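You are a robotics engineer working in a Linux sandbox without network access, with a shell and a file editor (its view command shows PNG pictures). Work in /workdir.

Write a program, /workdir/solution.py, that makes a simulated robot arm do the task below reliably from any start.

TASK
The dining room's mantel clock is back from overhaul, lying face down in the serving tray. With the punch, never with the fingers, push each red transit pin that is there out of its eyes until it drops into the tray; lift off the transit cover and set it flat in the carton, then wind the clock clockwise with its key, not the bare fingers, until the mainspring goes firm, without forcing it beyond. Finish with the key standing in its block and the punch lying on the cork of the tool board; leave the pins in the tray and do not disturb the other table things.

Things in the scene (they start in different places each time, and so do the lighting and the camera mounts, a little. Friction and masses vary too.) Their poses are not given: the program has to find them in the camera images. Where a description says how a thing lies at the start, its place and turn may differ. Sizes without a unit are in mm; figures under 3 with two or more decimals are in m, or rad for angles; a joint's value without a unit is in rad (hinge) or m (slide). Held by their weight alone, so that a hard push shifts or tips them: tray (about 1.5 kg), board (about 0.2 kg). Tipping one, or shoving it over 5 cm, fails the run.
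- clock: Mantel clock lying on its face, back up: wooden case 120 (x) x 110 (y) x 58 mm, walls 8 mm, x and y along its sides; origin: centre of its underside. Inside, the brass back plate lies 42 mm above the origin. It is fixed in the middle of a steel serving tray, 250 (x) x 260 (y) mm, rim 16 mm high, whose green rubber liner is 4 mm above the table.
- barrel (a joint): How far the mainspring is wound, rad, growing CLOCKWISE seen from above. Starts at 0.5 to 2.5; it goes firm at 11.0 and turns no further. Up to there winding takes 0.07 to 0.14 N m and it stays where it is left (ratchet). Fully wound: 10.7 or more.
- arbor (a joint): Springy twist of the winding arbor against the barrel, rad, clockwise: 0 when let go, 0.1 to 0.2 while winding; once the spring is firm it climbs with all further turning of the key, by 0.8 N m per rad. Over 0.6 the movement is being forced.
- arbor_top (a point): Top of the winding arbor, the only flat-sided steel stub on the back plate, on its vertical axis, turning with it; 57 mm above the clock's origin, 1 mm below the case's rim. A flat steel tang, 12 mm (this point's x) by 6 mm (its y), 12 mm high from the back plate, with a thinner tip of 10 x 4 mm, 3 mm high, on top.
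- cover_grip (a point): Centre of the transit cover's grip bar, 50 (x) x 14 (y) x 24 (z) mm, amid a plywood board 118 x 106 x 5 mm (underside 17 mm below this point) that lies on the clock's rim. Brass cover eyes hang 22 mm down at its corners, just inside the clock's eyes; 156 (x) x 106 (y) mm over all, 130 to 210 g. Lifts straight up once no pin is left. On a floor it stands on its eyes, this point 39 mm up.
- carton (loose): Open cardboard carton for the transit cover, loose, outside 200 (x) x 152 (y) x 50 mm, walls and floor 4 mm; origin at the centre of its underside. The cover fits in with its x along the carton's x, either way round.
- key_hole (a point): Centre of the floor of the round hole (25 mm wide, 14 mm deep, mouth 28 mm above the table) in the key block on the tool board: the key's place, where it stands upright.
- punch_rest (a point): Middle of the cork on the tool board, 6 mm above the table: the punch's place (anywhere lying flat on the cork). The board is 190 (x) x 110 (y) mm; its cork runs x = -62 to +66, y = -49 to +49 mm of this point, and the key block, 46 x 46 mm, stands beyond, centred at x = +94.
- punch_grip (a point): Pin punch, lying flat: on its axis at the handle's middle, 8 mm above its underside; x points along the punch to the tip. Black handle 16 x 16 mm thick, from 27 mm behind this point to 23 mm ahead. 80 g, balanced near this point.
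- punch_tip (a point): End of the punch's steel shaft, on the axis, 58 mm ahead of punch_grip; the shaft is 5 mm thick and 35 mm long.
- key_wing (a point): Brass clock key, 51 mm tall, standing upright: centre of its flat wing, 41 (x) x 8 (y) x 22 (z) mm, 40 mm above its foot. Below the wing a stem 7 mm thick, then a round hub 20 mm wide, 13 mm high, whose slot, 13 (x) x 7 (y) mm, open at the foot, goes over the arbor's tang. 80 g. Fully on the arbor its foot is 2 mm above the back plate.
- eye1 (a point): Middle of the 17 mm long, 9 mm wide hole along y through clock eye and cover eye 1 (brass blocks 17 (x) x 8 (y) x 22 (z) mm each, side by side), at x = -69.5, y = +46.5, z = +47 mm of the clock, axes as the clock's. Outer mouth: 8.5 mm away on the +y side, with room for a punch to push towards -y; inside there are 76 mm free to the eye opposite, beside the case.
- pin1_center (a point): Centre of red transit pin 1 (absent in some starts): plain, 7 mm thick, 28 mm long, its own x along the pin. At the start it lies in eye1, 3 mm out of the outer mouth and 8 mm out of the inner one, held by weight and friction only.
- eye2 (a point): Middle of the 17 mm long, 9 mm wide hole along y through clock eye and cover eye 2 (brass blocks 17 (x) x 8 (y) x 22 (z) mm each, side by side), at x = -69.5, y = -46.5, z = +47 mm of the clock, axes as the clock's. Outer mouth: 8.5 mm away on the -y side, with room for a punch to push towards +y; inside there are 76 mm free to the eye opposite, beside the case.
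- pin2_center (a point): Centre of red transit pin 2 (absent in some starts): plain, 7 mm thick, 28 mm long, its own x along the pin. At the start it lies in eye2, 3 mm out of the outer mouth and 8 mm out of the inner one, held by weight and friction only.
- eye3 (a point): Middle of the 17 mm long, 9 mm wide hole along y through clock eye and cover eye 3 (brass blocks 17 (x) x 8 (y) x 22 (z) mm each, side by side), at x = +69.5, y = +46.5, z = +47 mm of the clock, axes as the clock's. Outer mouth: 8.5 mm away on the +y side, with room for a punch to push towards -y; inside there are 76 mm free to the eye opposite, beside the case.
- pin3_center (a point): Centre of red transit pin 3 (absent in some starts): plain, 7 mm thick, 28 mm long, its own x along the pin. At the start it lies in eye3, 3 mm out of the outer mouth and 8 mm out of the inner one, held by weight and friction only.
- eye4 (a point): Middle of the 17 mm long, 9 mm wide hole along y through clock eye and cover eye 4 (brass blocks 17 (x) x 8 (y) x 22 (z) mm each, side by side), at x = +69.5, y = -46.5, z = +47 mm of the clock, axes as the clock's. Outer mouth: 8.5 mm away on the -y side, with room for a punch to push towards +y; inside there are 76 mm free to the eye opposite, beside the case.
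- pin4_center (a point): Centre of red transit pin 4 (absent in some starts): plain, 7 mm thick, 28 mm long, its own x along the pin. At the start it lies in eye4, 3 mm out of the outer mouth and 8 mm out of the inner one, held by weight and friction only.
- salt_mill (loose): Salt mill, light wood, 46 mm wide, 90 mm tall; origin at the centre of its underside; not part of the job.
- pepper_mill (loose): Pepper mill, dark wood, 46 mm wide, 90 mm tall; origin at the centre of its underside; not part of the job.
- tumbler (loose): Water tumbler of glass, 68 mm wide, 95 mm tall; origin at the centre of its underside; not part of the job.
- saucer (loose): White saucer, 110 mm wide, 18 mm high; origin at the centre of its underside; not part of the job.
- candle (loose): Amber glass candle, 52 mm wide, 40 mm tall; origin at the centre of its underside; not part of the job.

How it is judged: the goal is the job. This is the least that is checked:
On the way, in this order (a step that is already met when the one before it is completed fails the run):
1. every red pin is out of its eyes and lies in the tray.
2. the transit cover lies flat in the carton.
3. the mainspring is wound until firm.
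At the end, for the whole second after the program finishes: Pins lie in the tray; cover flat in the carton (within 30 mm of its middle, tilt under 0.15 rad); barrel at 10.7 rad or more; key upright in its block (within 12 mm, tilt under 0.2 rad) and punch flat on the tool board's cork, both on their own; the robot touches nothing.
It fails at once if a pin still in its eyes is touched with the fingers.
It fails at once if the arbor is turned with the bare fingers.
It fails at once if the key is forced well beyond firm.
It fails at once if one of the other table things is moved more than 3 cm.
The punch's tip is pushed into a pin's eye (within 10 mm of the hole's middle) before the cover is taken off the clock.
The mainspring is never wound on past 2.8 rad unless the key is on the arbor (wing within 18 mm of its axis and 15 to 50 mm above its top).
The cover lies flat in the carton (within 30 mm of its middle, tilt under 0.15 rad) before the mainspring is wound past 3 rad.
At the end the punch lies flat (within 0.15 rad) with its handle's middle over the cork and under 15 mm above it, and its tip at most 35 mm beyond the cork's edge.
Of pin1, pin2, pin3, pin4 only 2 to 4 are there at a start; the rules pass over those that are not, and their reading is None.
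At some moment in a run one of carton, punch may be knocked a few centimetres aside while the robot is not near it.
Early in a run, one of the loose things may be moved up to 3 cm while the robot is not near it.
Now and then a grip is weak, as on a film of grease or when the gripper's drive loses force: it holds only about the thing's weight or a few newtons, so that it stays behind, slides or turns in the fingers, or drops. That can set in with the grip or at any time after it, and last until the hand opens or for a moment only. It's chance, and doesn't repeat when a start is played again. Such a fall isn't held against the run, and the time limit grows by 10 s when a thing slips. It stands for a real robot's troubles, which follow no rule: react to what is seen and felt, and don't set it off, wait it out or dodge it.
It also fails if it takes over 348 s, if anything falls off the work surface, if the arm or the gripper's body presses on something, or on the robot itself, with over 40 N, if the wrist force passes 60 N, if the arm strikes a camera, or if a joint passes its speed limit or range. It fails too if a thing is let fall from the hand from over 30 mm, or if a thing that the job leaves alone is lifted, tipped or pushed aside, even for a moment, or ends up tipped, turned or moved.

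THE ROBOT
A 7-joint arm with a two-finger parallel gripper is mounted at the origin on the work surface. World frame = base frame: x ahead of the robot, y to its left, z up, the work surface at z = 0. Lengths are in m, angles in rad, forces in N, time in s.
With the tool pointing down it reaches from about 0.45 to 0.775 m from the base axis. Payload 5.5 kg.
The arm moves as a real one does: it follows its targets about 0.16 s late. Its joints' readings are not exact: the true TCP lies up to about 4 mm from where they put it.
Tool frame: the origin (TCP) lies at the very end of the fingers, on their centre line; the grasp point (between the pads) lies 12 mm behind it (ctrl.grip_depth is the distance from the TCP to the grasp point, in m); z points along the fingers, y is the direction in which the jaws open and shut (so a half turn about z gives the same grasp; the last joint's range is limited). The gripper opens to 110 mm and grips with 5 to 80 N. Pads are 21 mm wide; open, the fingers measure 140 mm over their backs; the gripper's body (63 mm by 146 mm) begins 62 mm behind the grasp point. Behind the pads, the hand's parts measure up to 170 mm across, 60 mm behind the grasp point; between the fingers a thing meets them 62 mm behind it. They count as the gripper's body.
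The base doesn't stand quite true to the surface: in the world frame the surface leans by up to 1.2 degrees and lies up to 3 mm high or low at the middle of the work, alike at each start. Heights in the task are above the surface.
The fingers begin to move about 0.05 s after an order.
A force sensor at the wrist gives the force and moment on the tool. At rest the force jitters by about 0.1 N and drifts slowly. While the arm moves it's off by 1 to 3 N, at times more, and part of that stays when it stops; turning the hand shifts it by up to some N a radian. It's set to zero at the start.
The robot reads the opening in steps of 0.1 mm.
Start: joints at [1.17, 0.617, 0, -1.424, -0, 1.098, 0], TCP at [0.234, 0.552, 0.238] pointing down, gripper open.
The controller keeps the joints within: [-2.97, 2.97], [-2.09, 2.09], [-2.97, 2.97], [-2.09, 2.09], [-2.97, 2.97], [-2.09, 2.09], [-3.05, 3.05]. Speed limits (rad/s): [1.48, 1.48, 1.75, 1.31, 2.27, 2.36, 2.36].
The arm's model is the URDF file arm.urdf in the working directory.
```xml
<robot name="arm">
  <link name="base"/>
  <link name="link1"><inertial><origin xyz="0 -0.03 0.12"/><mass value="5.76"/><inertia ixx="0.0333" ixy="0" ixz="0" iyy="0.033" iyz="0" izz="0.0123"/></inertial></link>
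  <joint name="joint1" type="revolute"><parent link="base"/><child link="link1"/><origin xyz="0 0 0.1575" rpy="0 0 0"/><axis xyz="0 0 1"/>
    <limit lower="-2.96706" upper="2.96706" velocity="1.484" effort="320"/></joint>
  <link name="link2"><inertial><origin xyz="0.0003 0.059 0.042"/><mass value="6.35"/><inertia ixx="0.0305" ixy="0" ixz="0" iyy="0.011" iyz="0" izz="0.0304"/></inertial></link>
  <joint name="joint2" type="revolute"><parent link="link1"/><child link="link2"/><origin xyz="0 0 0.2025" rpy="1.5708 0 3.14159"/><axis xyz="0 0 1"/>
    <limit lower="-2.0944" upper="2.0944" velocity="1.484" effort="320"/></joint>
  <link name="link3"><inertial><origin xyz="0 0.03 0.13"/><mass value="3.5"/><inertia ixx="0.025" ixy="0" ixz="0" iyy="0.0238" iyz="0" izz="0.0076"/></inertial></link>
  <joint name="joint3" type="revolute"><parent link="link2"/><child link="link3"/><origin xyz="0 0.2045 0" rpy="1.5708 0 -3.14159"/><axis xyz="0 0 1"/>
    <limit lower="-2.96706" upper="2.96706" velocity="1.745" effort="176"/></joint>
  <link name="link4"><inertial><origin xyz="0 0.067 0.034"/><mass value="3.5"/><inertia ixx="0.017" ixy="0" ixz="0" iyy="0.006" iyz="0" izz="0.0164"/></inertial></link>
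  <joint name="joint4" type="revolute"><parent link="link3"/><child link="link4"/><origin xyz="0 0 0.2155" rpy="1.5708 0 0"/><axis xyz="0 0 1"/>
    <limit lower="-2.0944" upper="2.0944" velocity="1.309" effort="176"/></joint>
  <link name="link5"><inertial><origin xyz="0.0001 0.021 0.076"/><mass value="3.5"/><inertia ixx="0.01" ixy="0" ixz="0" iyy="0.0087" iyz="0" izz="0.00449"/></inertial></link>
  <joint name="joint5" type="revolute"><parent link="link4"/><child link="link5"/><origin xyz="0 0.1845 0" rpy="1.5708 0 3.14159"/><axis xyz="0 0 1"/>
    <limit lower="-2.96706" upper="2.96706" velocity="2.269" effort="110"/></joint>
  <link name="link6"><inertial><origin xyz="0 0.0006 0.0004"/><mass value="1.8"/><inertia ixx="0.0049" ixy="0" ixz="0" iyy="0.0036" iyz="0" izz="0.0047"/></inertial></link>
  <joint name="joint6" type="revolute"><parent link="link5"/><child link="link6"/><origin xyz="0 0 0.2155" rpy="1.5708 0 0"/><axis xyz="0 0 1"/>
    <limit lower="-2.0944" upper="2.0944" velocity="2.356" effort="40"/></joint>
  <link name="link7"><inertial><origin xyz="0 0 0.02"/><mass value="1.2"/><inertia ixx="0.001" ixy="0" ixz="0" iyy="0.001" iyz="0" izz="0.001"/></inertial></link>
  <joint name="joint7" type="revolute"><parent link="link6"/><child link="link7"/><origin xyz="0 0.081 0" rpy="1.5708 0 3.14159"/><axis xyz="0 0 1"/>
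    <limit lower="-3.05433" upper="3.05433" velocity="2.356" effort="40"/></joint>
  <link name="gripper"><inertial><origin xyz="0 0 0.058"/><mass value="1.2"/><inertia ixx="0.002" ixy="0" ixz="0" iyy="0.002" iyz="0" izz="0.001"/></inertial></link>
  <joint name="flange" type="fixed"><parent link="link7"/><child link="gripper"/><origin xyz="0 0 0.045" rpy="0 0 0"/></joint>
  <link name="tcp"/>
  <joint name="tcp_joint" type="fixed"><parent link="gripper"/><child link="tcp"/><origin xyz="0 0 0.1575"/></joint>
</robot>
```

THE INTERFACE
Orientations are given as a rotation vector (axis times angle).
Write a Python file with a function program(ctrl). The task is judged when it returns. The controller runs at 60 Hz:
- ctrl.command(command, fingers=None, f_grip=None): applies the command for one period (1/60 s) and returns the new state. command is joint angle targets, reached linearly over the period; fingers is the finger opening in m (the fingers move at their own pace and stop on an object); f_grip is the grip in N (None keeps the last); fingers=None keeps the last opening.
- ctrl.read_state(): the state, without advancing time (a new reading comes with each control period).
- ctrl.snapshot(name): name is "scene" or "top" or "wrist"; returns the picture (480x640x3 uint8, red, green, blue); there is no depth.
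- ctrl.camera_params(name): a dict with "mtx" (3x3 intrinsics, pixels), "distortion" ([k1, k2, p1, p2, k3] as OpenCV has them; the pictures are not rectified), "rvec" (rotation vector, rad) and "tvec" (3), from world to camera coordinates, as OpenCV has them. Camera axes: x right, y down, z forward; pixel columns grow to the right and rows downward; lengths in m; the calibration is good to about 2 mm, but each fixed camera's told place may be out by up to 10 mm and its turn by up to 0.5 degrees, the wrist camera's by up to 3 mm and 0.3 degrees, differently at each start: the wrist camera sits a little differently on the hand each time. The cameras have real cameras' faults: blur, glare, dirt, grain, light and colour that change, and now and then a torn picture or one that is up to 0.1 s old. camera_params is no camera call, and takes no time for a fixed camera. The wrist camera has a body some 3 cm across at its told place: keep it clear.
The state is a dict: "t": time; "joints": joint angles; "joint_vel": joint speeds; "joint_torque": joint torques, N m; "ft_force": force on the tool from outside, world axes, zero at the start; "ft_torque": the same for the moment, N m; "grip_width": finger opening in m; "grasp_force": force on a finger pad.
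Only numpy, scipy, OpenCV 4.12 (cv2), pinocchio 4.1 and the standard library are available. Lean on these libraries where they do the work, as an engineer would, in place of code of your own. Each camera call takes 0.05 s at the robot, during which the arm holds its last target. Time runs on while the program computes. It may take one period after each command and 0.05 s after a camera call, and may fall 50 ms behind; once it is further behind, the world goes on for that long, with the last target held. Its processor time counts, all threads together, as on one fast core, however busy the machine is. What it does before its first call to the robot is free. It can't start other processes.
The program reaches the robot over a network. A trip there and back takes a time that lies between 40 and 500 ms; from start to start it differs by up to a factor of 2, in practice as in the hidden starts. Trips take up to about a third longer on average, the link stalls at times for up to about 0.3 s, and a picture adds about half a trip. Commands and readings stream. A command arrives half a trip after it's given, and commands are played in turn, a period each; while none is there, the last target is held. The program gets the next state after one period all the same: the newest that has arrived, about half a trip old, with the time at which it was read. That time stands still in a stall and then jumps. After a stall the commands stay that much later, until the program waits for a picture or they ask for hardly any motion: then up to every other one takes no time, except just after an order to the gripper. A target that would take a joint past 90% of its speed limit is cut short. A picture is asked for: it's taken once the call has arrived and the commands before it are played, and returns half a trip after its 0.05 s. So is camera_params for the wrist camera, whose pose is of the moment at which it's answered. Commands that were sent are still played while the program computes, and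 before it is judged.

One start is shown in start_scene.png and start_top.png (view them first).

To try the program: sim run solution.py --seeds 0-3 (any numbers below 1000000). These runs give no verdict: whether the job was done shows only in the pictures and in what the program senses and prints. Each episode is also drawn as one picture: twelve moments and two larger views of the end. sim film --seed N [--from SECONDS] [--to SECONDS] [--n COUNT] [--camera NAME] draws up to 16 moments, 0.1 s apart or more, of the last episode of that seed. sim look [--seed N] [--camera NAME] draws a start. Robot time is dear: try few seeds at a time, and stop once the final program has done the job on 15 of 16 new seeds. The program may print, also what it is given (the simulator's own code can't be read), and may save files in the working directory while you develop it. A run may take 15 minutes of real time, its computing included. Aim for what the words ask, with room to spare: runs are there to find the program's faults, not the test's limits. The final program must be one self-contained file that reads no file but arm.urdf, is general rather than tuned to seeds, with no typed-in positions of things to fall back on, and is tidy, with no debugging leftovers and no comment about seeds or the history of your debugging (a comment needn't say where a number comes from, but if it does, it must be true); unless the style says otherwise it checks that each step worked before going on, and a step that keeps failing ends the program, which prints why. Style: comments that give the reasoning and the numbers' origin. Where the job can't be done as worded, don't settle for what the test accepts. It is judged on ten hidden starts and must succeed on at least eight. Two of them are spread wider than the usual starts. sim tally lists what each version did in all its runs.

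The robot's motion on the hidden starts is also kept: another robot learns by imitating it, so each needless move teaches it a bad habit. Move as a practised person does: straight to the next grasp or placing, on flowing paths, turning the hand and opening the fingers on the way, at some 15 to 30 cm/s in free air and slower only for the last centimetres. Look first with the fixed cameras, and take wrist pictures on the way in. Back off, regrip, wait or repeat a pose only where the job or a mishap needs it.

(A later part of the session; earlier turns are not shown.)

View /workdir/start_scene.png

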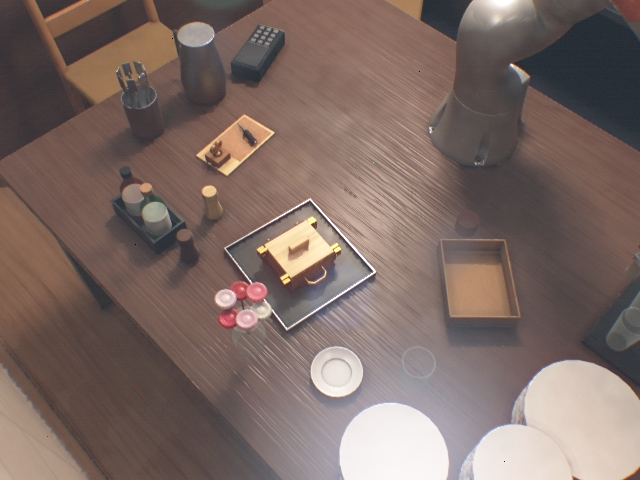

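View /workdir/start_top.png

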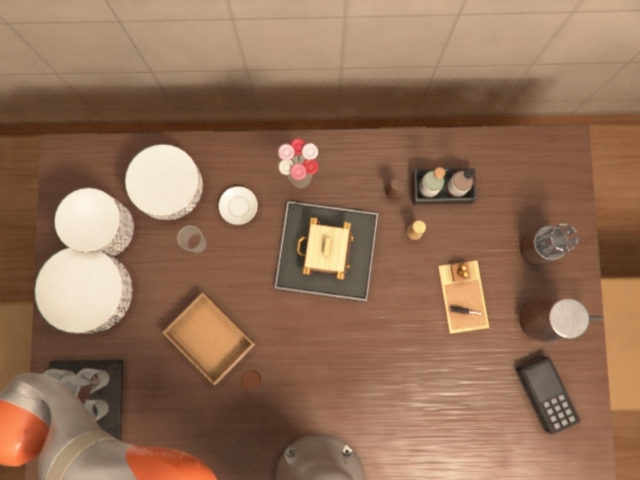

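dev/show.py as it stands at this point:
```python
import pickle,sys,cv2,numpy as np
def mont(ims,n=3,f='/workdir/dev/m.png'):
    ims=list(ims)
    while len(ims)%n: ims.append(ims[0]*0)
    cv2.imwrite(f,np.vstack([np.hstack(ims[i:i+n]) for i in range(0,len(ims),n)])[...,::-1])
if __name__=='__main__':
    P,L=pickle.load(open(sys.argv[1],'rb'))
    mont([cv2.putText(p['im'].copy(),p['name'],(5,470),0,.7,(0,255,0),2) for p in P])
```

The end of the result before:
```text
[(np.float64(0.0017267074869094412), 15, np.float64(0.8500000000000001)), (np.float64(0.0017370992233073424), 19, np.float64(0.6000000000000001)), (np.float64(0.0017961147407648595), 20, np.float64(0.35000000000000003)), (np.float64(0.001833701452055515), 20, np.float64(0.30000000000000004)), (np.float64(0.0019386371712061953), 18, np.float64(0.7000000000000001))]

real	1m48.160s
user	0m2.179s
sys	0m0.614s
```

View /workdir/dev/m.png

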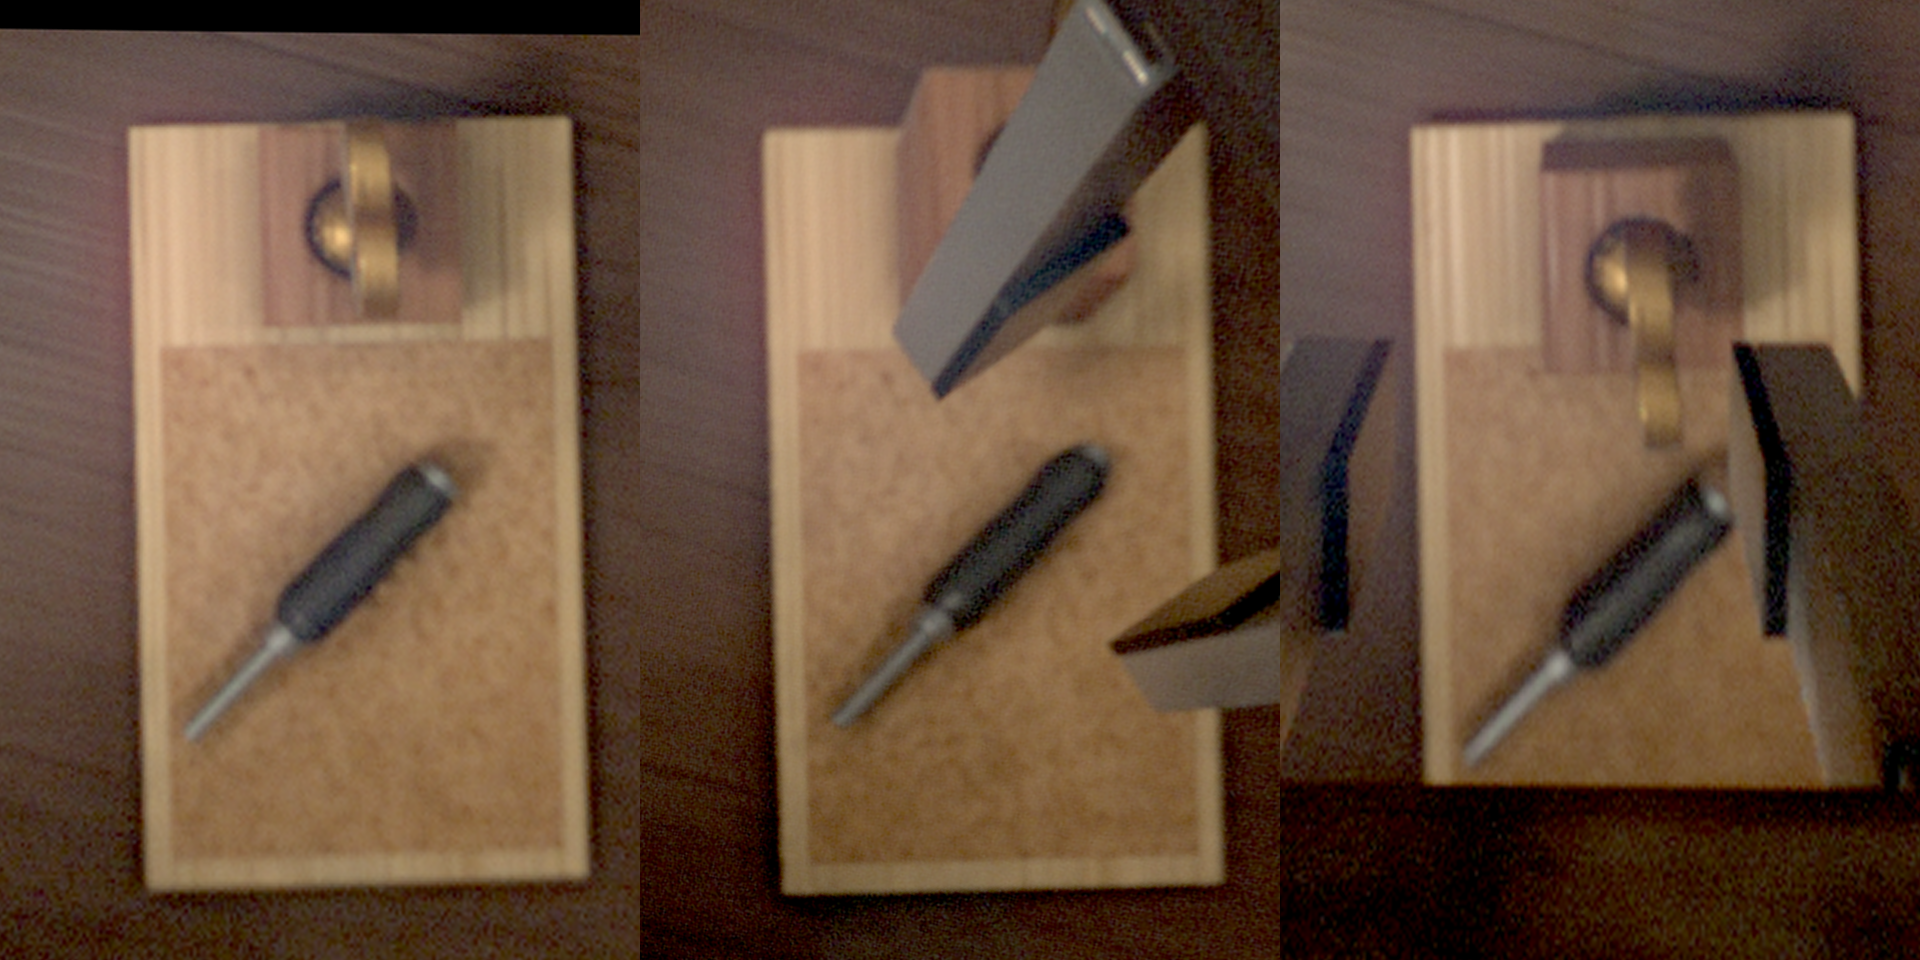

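```bash
mkdir -p /workdir/dev/src; cd /workdir/dev; cat > src/a_head.py <<'E'
"""Unpin, uncover and wind the mantel clock.

The fixed cameras say roughly where things are.  Wrist pictures, taken on the
way in to each grasp or insertion, are matched with the things' outlines and
feed one estimate of the scene and of the robot's own calibration.  The wrist
force and the finger opening tell whether a step has worked.

The "hand" frame used throughout sits at the TCP with z up along the fingers,
y along the jaws' travel and x towards the wrist camera.  Code is in metres;
shapes are written in millimetres, as in the task's description.
"""
from collections import deque, namedtuple

import cv2
import numpy as np
import pinocchio as pin
from scipy.spatial.transform import Rotation

MM = 1e-3
PERIOD = 1 / 60
TOOL_TO_HAND = np.diag([-1.0, 1.0, -1.0, 1.0])


class Failure(Exception):
    """A step that keeps failing; the message says why."""


# ---------------------------------------------------------------- geometry

def mm(*values):
    return MM * np.array(values, float)


def wrap(angle, period=2 * np.pi):
    return (angle + period / 2) % period - period / 2


def rigid(xyz=(0, 0, 0), rotvec=(0, 0, 0)):
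    T = np.eye(4)
    T[:3, :3] = pin.exp3(np.array(rotvec, float))
    T[:3, 3] = xyz
    return T


def placed(xyz=(0, 0, 0), yaw=0.0, tilt=(0, 0)):
    """A frame turned by yaw about the normal of a surface that leans by tilt."""
    return rigid(xyz, (*tilt, 0)) @ rigid(rotvec=(0, 0, yaw))


def yaw_of(T):
    return np.arctan2(T[1, 0] - T[0, 1], T[0, 0] + T[1, 1])


def tilt_of(T):
    return np.array([-T[1, 2], T[0, 2]])


def apply(T, points):
    return points @ T[:3, :3].T + T[:3, 3]


def inverse(T):
    return np.linalg.inv(T)


def span(half, step):
    """Evenly spaced values from -half to +half."""
    n = int(round(half / step))
    return step * np.arange(-n, n + 1)


def grid(*axes):
    return np.stack(np.meshgrid(*axes, indexing="ij"), -1).reshape(-1, len(axes))

E
cat > src/b_view.py <<'E'

# ---------------------------------------------------------------- pictures

# Colour channels (weights of red, green, blue) in which things stand out.
BRIGHT = (0.4, 0.5, 0.1)
WARM = (1.0, 0.0, -1.0)       # wood, cork and brass against steel, glare and the liner
YELLOW = (0.0, 1.0, -1.0)     # light wood and cardboard against the red-brown table


class View:
    """An undistorted picture, scaled to a standard brightness."""

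    def __init__(self, picture, params):
        self.K = np.array(params["mtx"], float)
        image = cv2.undistort(picture, self.K, np.array(params["distortion"], float))
        self.image = image.astype(np.float32) / max(np.percentile(image[::4, ::4], 95), 20)
        self.told = rigid(params["tvec"], params["rvec"])      # world -> camera
        self.free = np.zeros(image.shape[:2], np.uint8)        # 1 where nothing is in the way
        self.free[8:-8, 8:-8] = 1

    def project(self, points, focal=0.0):
        """Pixels of points in the camera's frame; focal is the focal length's relative error."""
        depth = np.maximum(points[..., 2:], 0.01)
        return points[..., :2] / depth * (np.diag(self.K)[:2] * (1 + focal)) + self.K[:2, 2]

    def hide(self, pixels, margin=6):
        """Leave the convex hull of these pixels out of all matching."""
        hull = cv2.convexHull(np.round(np.clip(pixels, -5000, 5000)).astype(np.int32))
        cv2.fillConvexPoly(self.free, hull, 0)
        cv2.polylines(self.free, [hull], True, 0, 2 * margin)

    def shows(self, pixels):
        return sample(self.free, pixels[None], cv2.INTER_NEAREST)[0] > 0

    def plan(self, T, xs, ys):
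        """The picture redrawn on the plane z = 0 of frame T (given in the camera's frame)."""
        points = apply(T, grid(xs, ys, [0.0])).reshape(len(xs), len(ys), 3)
        return sample(self.image, self.project(points), border=cv2.BORDER_REPLICATE)


def sample(image, pixels, mode=cv2.INTER_LINEAR, border=cv2.BORDER_CONSTANT):
    return cv2.remap(image, pixels.astype(np.float32), None, mode, borderMode=border)


# A thing as seen from straight above: the height at which it is drawn, the
# channels it is matched in, and rectangles (x0, x1, y0, y1, shade), each
# painted over the last.  The first one is the surroundings.
Pattern = namedtuple("Pattern", "height channels rectangles")
TRAY_PATTERN = Pattern(16, (WARM, BRIGHT), [
    (-150, 150, -155, 155, 0.35), (-122, 122, -127, 127, 0.0), (-61, 61, -55, 55, 1.0)])
BOARD_PATTERN = Pattern(6, (YELLOW, BRIGHT), [
    (-95, 145, -80, 80, 0.0), (-70, 120, -55, 55, 1.0), (71, 117, -23, 23, 0.4)])
CARTON_PATTERN = Pattern(45, (YELLOW, WARM), [
    (-122, 122, -98, 98, 0.0), (-100, 100, -76, 76, 1.0)])
PUNCH_PATTERN = Pattern(8, (WARM, (1.0, 0.0, 0.0)), [
    (-35, 66, -14, 14, 1.0), (-27, 23, -7.5, 7.5, 0.0), (23, 58, -2.5, 2.5, 0.3)])


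def correlate(view, T, pattern, xs, ys, yaws):
    """Normalised correlation [yaw, x, y] of a pattern standing on frame T (in the camera's frame)."""
    step = xs[1] - xs[0]
    x0, x1, y0, y1, _ = pattern.rectangles[0]
    cells = span(np.hypot(max(-x0, x1), max(-y0, y1)) * MM, step)
    wider = [np.linspace(a[0] + cells[0], a[-1] + cells[-1], len(a) + len(cells) - 1) for a in (xs, ys)]
    plan = view.plan(T @ rigid(mm(0, 0, pattern.height)), *wider)
    layers = [plan @ np.float32(channel) for channel in pattern.channels]
    X, Y = np.meshgrid(cells / MM, cells / MM, indexing="ij")
    scores = np.zeros((len(yaws), len(xs), len(ys)), np.float32)
    for score, yaw in zip(scores, yaws):
        u, v = X * np.cos(yaw) + Y * np.sin(yaw), Y * np.cos(yaw) - X * np.sin(yaw)
        template, window = np.zeros(X.shape), None
        for x0, x1, y0, y1, shade in pattern.rectangles:
            inside = np.minimum(np.minimum(u - x0, x1 - u), np.minimum(v - y0, y1 - v))
            inside = np.clip(inside * MM / step + 0.5, 0, 1)
            template += inside * (shade - template)
            if window is None:
                template[:], window = shade, np.float32(inside > 0.5)
        template = window * (template - np.average(template, weights=window))
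        template = np.float32(template / np.linalg.norm(template))
        for layer in layers:
            match, total, squares = (cv2.matchTemplate(a, b, cv2.TM_CCORR) for a, b in
                                     ((layer, template), (layer, window), (layer * layer, window)))
            # The floor of 0.02 per cell keeps a bare patch of table from scoring.
            spread = squares - total ** 2 / window.sum() + 0.02 ** 2 * window.sum()
            score += match / np.sqrt(spread) / len(layers)
    return scores


def best_match(scores, xs, ys, yaws):
    k, i, j = np.unravel_index(scores.argmax(), scores.shape)
    return np.array([xs[i], ys[j], yaws[k]]), float(scores[k, i, j])


def locate(views, pattern, yaws, taken=()):
    """(x, y, yaw) and score of a thing within the arm's reach, away from the places in taken.

    The first view gives the place.  The others only vote, with 2 cm of play,
    as two cameras' told poses disagree by about that much.
    """
    xs, ys = np.arange(0.1, 0.85, 0.008), np.arange(-0.7, 0.7, 0.008)
    scores = correlate(views[0], views[0].told, pattern, xs, ys, yaws)
    for view in views[1:]:
        votes = correlate(view, view.told, pattern, xs, ys, yaws)
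        scores += 0.5 * np.array([cv2.dilate(vote, np.ones((5, 5))) for vote in votes])
    X, Y = np.meshgrid(xs, ys, indexing="ij")
    scores[:, abs(np.hypot(X, Y) - 0.6) > 0.25] = -1
    for x, y, _ in taken:
        scores[:, np.hypot(X - x, Y - y) < 0.15] = -1
    (x, y, yaw), _ = best_match(scores, xs, ys, yaws)
    xs, ys, yaws = x + span(0.012, 0.003), y + span(0.012, 0.003), yaw + span(0.14, 0.02)
    return best_match(correlate(views[0], views[0].told, pattern, xs, ys, yaws), xs, ys, yaws)

E
cat > tc.py <<'E'
import sys,time,pickle,glob
exec(open('src/a_head.py').read()+open('src/b_view.py').read())
from show import mont
cv2.setNumThreads(1)
d=pickle.load(open(sorted(glob.glob('data/p0*'))[0],'rb'));ims=[]
for s in range(40):
    im=cv2.imread('looks/top_%d.png'%s)[...,::-1].copy()
    v=View(im,d['top'][1]);t=time.time()
    half=np.arange(0,np.pi,np.pi/16)
    c,sc=locate([v],TRAY_PATTERN,half[:8])
    b,sb=locate([v],BOARD_PATTERN,np.r_[half,half+np.pi],[c])
    k,sk=locate([v],CARTON_PATTERN,half,[c,b])
    B=placed([*b[:2],.006],b[2]);xs,ys,yw=span(.07,.002),span(.056,.002),np.arange(0,6.28,np.pi/18)
    S=correlate(v,v.told@B,PUNCH_PATTERN,xs,ys,yw);p,sp=best_match(S,xs,ys,yw)
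    sp2=S[abs(wrap(yw-p[2]))>1].max()
    print(s,c.round(2),b.round(2),k.round(2),p.round(3),np.round([sc,sb,sk,sp,sp2,time.time()-t],2))
    im=cv2.resize(im,None,fx=1,fy=1)
    for (T,pat) in((placed([*c[:2],0],c[2]),TRAY_PATTERN),(placed([*b[:2],0],b[2]),BOARD_PATTERN),(placed([*k[:2],0],k[2]),CARTON_PATTERN),(B@placed([*p[:2],0],p[2]),PUNCH_PATTERN)):
        for x0,x1,y0,y1,_ in pat.rectangles[1+(pat is PUNCH_PATTERN):]:
            u=v.project(apply(v.told@T,np.array([[x0,y0,pat.height],[x1,y0,pat.height],[x1,y1,pat.height],[x0,y1,pat.height]])*MM))
            cv2.polylines(im,[u.round().astype(np.int32)],True,(0,255,0))
    ims.append(im[170:410,110:530])
mont(ims,5)
E
python3 tc.py
```

View /workdir/dev/m.png

```text
Traceback (most recent call last):
  File "/workdir/dev/tc.py", line 10, in <module>
    c,sc=locate([v],TRAY_PATTERN,half[:8])
         ~~~~~~^^^^^^^^^^^^^^^^^^^^^^^^^^^
  File "<string>", line 175, in locate
  File "<string>", line 155, in correlate
  File "<string>", line 155, in <genexpr>
cv2.error: OpenCV(4.12.0) /io/opencv/modules/imgproc/src/templmatch.cpp:1168: error: (-215:Assertion failed) (depth == CV_8U || depth == CV_32F) && type == _templ.type() && _img.dims() <= 2 in function 'matchTemplate'
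```

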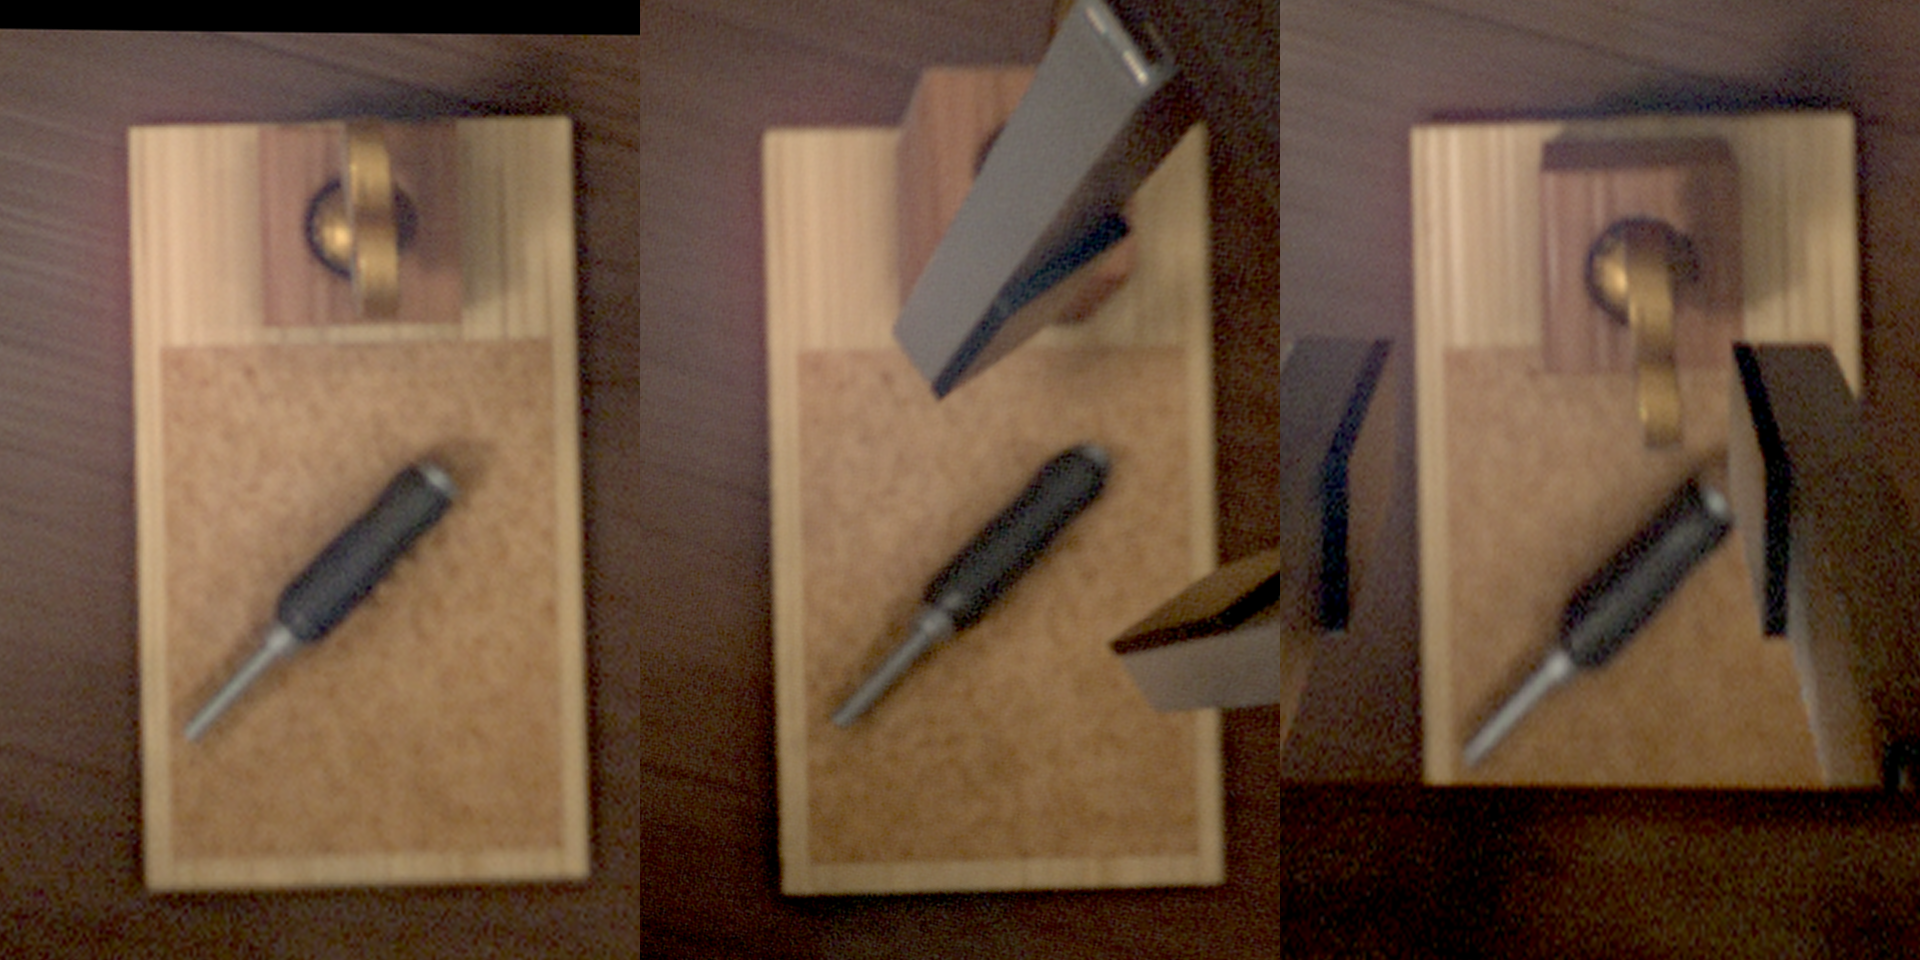

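```bash
cd /workdir/dev; python3 - <<'E'
s=open('src/b_view.py').read()
s=s.replace("image.astype(np.float32) / max(np.percentile(image[::4, ::4], 95), 20)","np.float32(image) / np.float32(max(np.percentile(image[::4, ::4], 95), 20))")
s=s.replace("""TRAY_PATTERN = Pattern(16, (WARM, BRIGHT), [
    (-150, 150, -155, 155, 0.35), (-122, 122, -127, 127, 0.0), (-61, 61, -55, 55, 1.0)])""","""TRAY_PATTERN = Pattern(50, (WARM, BRIGHT), [
    (-145, 145, -150, 150, 0.35), (-120, 120, -125, 125, 0.0), (-60, 60, -54, 54, 1.0),
    (-78, 78, 38, 55, 1.0), (-78, 78, -55, -38, 1.0)])""")
open('src/b_view.py','w').write(s)
E
sed -i 's/half\[:8\]/half/' tc.py; python3 tc.py
```

View /workdir/dev/m.png

```text
0 [0.59 0.08 2.79] [0.52 0.41 3.1 ] [ 0.52 -0.17  0.08] [-0.05  -0.056  1.222] [0.84 0.84 0.61 0.36 0.28 0.48]
1 [0.54 0.13 0.31] [0.38 0.38 0.83] [ 0.43 -0.31  0.3 ] [-0.052  0.056  4.712] [0.88 0.84 0.63 0.26 0.15 0.46]
2 [0.55 0.08 2.83] [0.49 0.36 0.1 ] [ 0.47 -0.4   3.05] [-0.054  0.056  4.887] [0.88 0.83 0.6  0.29 0.27 0.47]
3 [0.66 0.01 0.02] [ 0.38 -0.41  0.08] [0.41 0.28 0.67] [ 1.200e-02 -2.000e-03  5.585e+00] [0.84 0.74 0.71 0.72 0.68 0.47]
4 [0.63 0.01 2.83] [ 0.39 -0.28  6.09] [0.51 0.29 0.06] [0.    0.036 0.   ] [0.88 0.83 0.8  0.87 0.79 0.5 ]
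5 [0.55 0.08 2.99] [ 0.54 -0.19  5.99] [0.38 0.36 1.92] [0.002 0.    0.   ] [0.81 0.86 0.77 0.83 0.76 0.46]
6 [0.56 0.07 3.03] [ 0.39 -0.3  -0.06] [0.39 0.4  2.36] [-0.016 -0.016  1.047] [0.89 0.81 0.78 0.76 0.67 0.46]
7 [ 0.6  -0.03  2.91] [0.38 0.26 5.97] [ 0.47 -0.38 -0.02] [-0.04   0.056  5.585] [0.85 0.73 0.58 0.31 0.26 0.47]
8 [0.57 0.09 0.16] [ 0.36 -0.4  -0.04] [0.62 0.4  2.  ] [0.    0.016 0.349] [0.89 0.84 0.78 0.84 0.77 0.47]
9 [ 0.59 -0.01  0.2 ] [ 0.49 -0.32  6.05] [0.47 0.29 1.06] [ 0.016 -0.008  2.793] [0.7  0.87 0.79 0.84 0.81 0.46]
10 [ 0.59 -0.02  2.87] [ 0.4  -0.36  0.08] [0.54 0.4  0.29] [0.014 0.016 2.967] [0.9  0.86 0.76 0.83 0.81 0.48]
11 [ 0.6  -0.1   2.81] [ 0.43 -0.4   2.93] [0.38 0.26 1.29] [7.000e-02 2.000e-03 3.316e+00] [0.76 0.74 0.81 0.79 0.65 0.48]
12 [0.52 0.11 2.91] [ 0.37 -0.4   6.11] [0.42 0.4  0.51] [ 0.02  -0.016  2.269] [0.88 0.82 0.8  0.84 0.58 0.49]
13 [0.62 0.01 2.97] [0.49 0.29 2.42] [ 0.41 -0.41  2.95] [-0.052 -0.056  1.396] [0.89 0.81 0.59 0.36 0.31 0.47]
14 [ 0.6  -0.02  0.22] [0.47 0.24 1.1 ] [ 0.42 -0.31  2.83] [-0.052 -0.056  1.222] [0.84 0.87 0.6  0.28 0.27 0.48]
15 [0.57 0.13 2.79] [ 0.38 -0.36  0.16] [0.42 0.39 0.04] [-0.026 -0.024  0.   ] [0.86 0.83 0.8  0.82 0.69 0.49]
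16 [ 0.58 -0.13 -0.1 ] [ 0.49 -0.4   0.08] [0.5  0.22 1.51] [-0.004 -0.016  0.175] [0.86 0.79 0.84 0.81 0.74 0.49]
17 [ 0.6  -0.01  3.03] [ 0.46 -0.42  0.18] [0.59 0.31 1.51] [ 0.012 -0.008  3.665] [0.89 0.78 0.76 0.73 0.73 0.47]
18 [0.63 0.05 2.81] [0.41 0.32 1.88] [0.09 0.38 1.83] [-0.07   0.056  0.349] [0.5  0.7  0.54 0.22 0.22 0.49]
19 [0.6  0.06 2.83] [0.42 0.37 0.35] [ 0.45 -0.39  0.06] [0.034 0.042 3.142] [0.89 0.78 0.61 0.47 0.4  0.48]
20 [0.53 0.12 0.  ] [ 0.46 -0.34  6.05] [0.52 0.4  0.24] [0.006 0.028 5.76 ] [0.79 0.84 0.84 0.81 0.71 0.48]
21 [0.62 0.11 2.87] [ 0.35 -0.26  0.18] [0.36 0.39 2.45] [-0.008  0.006  0.   ] [0.79 0.84 0.75 0.86 0.75 0.47]
22 [ 0.59 -0.01  0.1 ] [0.51 0.26 2.02] [ 0.55 -0.26  2.47] [-0.07  -0.056  0.349] [0.83 0.85 0.57 0.3  0.29 0.47]
23 [0.54 0.06 2.85] [ 0.36 -0.29  0.14] [0.5  0.39 2.95] [4.000e-03 1.600e-02 4.363e+00] [0.87 0.84 0.82 0.75 0.57 0.51]
24 [ 0.58  0.02 -0.02] [0.45 0.31 5.63] [ 0.42 -0.39  0.22] [-0.068  0.056  4.712] [0.88 0.85 0.61 0.37 0.23 0.54]
25 [ 0.54 -0.14 -0.08] [0.46 0.28 0.98] [ 0.49 -0.45  3.09] [-0.058 -0.056  1.396] [0.86 0.81 0.61 0.35 0.33 0.57]
26 [ 0.63 -0.11  0.12] [ 0.35 -0.34  6.11] [0.56 0.22 0.39] [-4.00e-03  4.00e-03  5.76e+00] [0.9  0.86 0.83 0.88 0.81 0.62]
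27 [ 0.64 -0.03  2.99] [ 0.58 -0.39  3.08] [0.51 0.33 0.04] [ 0.07  -0.014  1.047] [0.88 0.81 0.78 0.79 0.67 0.67]
28 [0.49 0.08 2.79] [0.34 0.37 0.51] [ 0.52  0.65 -0.02] [-0.024  0.034  0.   ] [0.9  0.82 0.62 0.55 0.47 0.57]
29 [ 0.54 -0.03  2.99] [ 0.51 -0.4   6.15] [0.55 0.35 0.53] [ 0.    -0.012  0.698] [0.88 0.85 0.78 0.84 0.71 0.5 ]
30 [0.56 0.1  0.08] [ 0.44 -0.24  6.11] [0.37 0.35 1.73] [-0.006  0.014  5.236] [0.89 0.81 0.78 0.83 0.74 0.49]
31 [ 0.5   0.02 -0.06] [ 0.36 -0.35  0.18] [0.56 0.38 0.24] [-2.00e-03  1.20e-02  5.76e+00] [0.88 0.87 0.79 0.88 0.81 0.47]
32 [0.56 0.04 3.03] [0.49 0.37 5.65] [ 0.47 -0.29  3.09] [-0.07   0.056  4.712] [0.86 0.78 0.57 0.48 0.37 0.47]
33 [ 0.57 -0.13  2.95] [ 0.42 -0.36  0.16] [0.55 0.36 1.49] [-0.012  0.028  0.   ] [0.91 0.81 0.83 0.79 0.65 0.47]
34 [0.63 0.11 0.06] [ 0.53 -0.29  5.97] [0.4  0.33 1.81] [-0.014  0.024  5.934] [0.89 0.81 0.82 0.84 0.73 0.48]
35 [0.57 0.08 0.31] [ 0.41 -0.24  6.03] [0.4  0.31 0.63] [-0.014 -0.014  0.524] [0.87 0.87 0.79 0.89 0.77 0.47]
36 [ 0.63  0.1  -0.08] [ 0.38 -0.38  6.01] [0.4  0.34 2.73] [-0.006  0.008  0.   ] [0.88 0.81 0.78 0.79 0.77 0.51]
37 [ 0.58 -0.13  0.16] [0.43 0.22 2.71] [ 0.42 -0.42  2.93] [-0.052 -0.056  1.396] [0.78 0.84 0.58 0.38 0.27 0.49]
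38 [ 0.54 -0.09  0.06] [0.46 0.24 0.59] [ 0.54 -0.41  0.14] [-0.04  -0.056  0.349] [0.88 0.81 0.6  0.34 0.33 0.49]
39 [0.59 0.05 3.01] [ 0.44 -0.2  -0.06] [0.42 0.38 2.89] [-0.028  0.022  5.934] [0.82 0.79 0.83 0.86 0.65 0.48]
```

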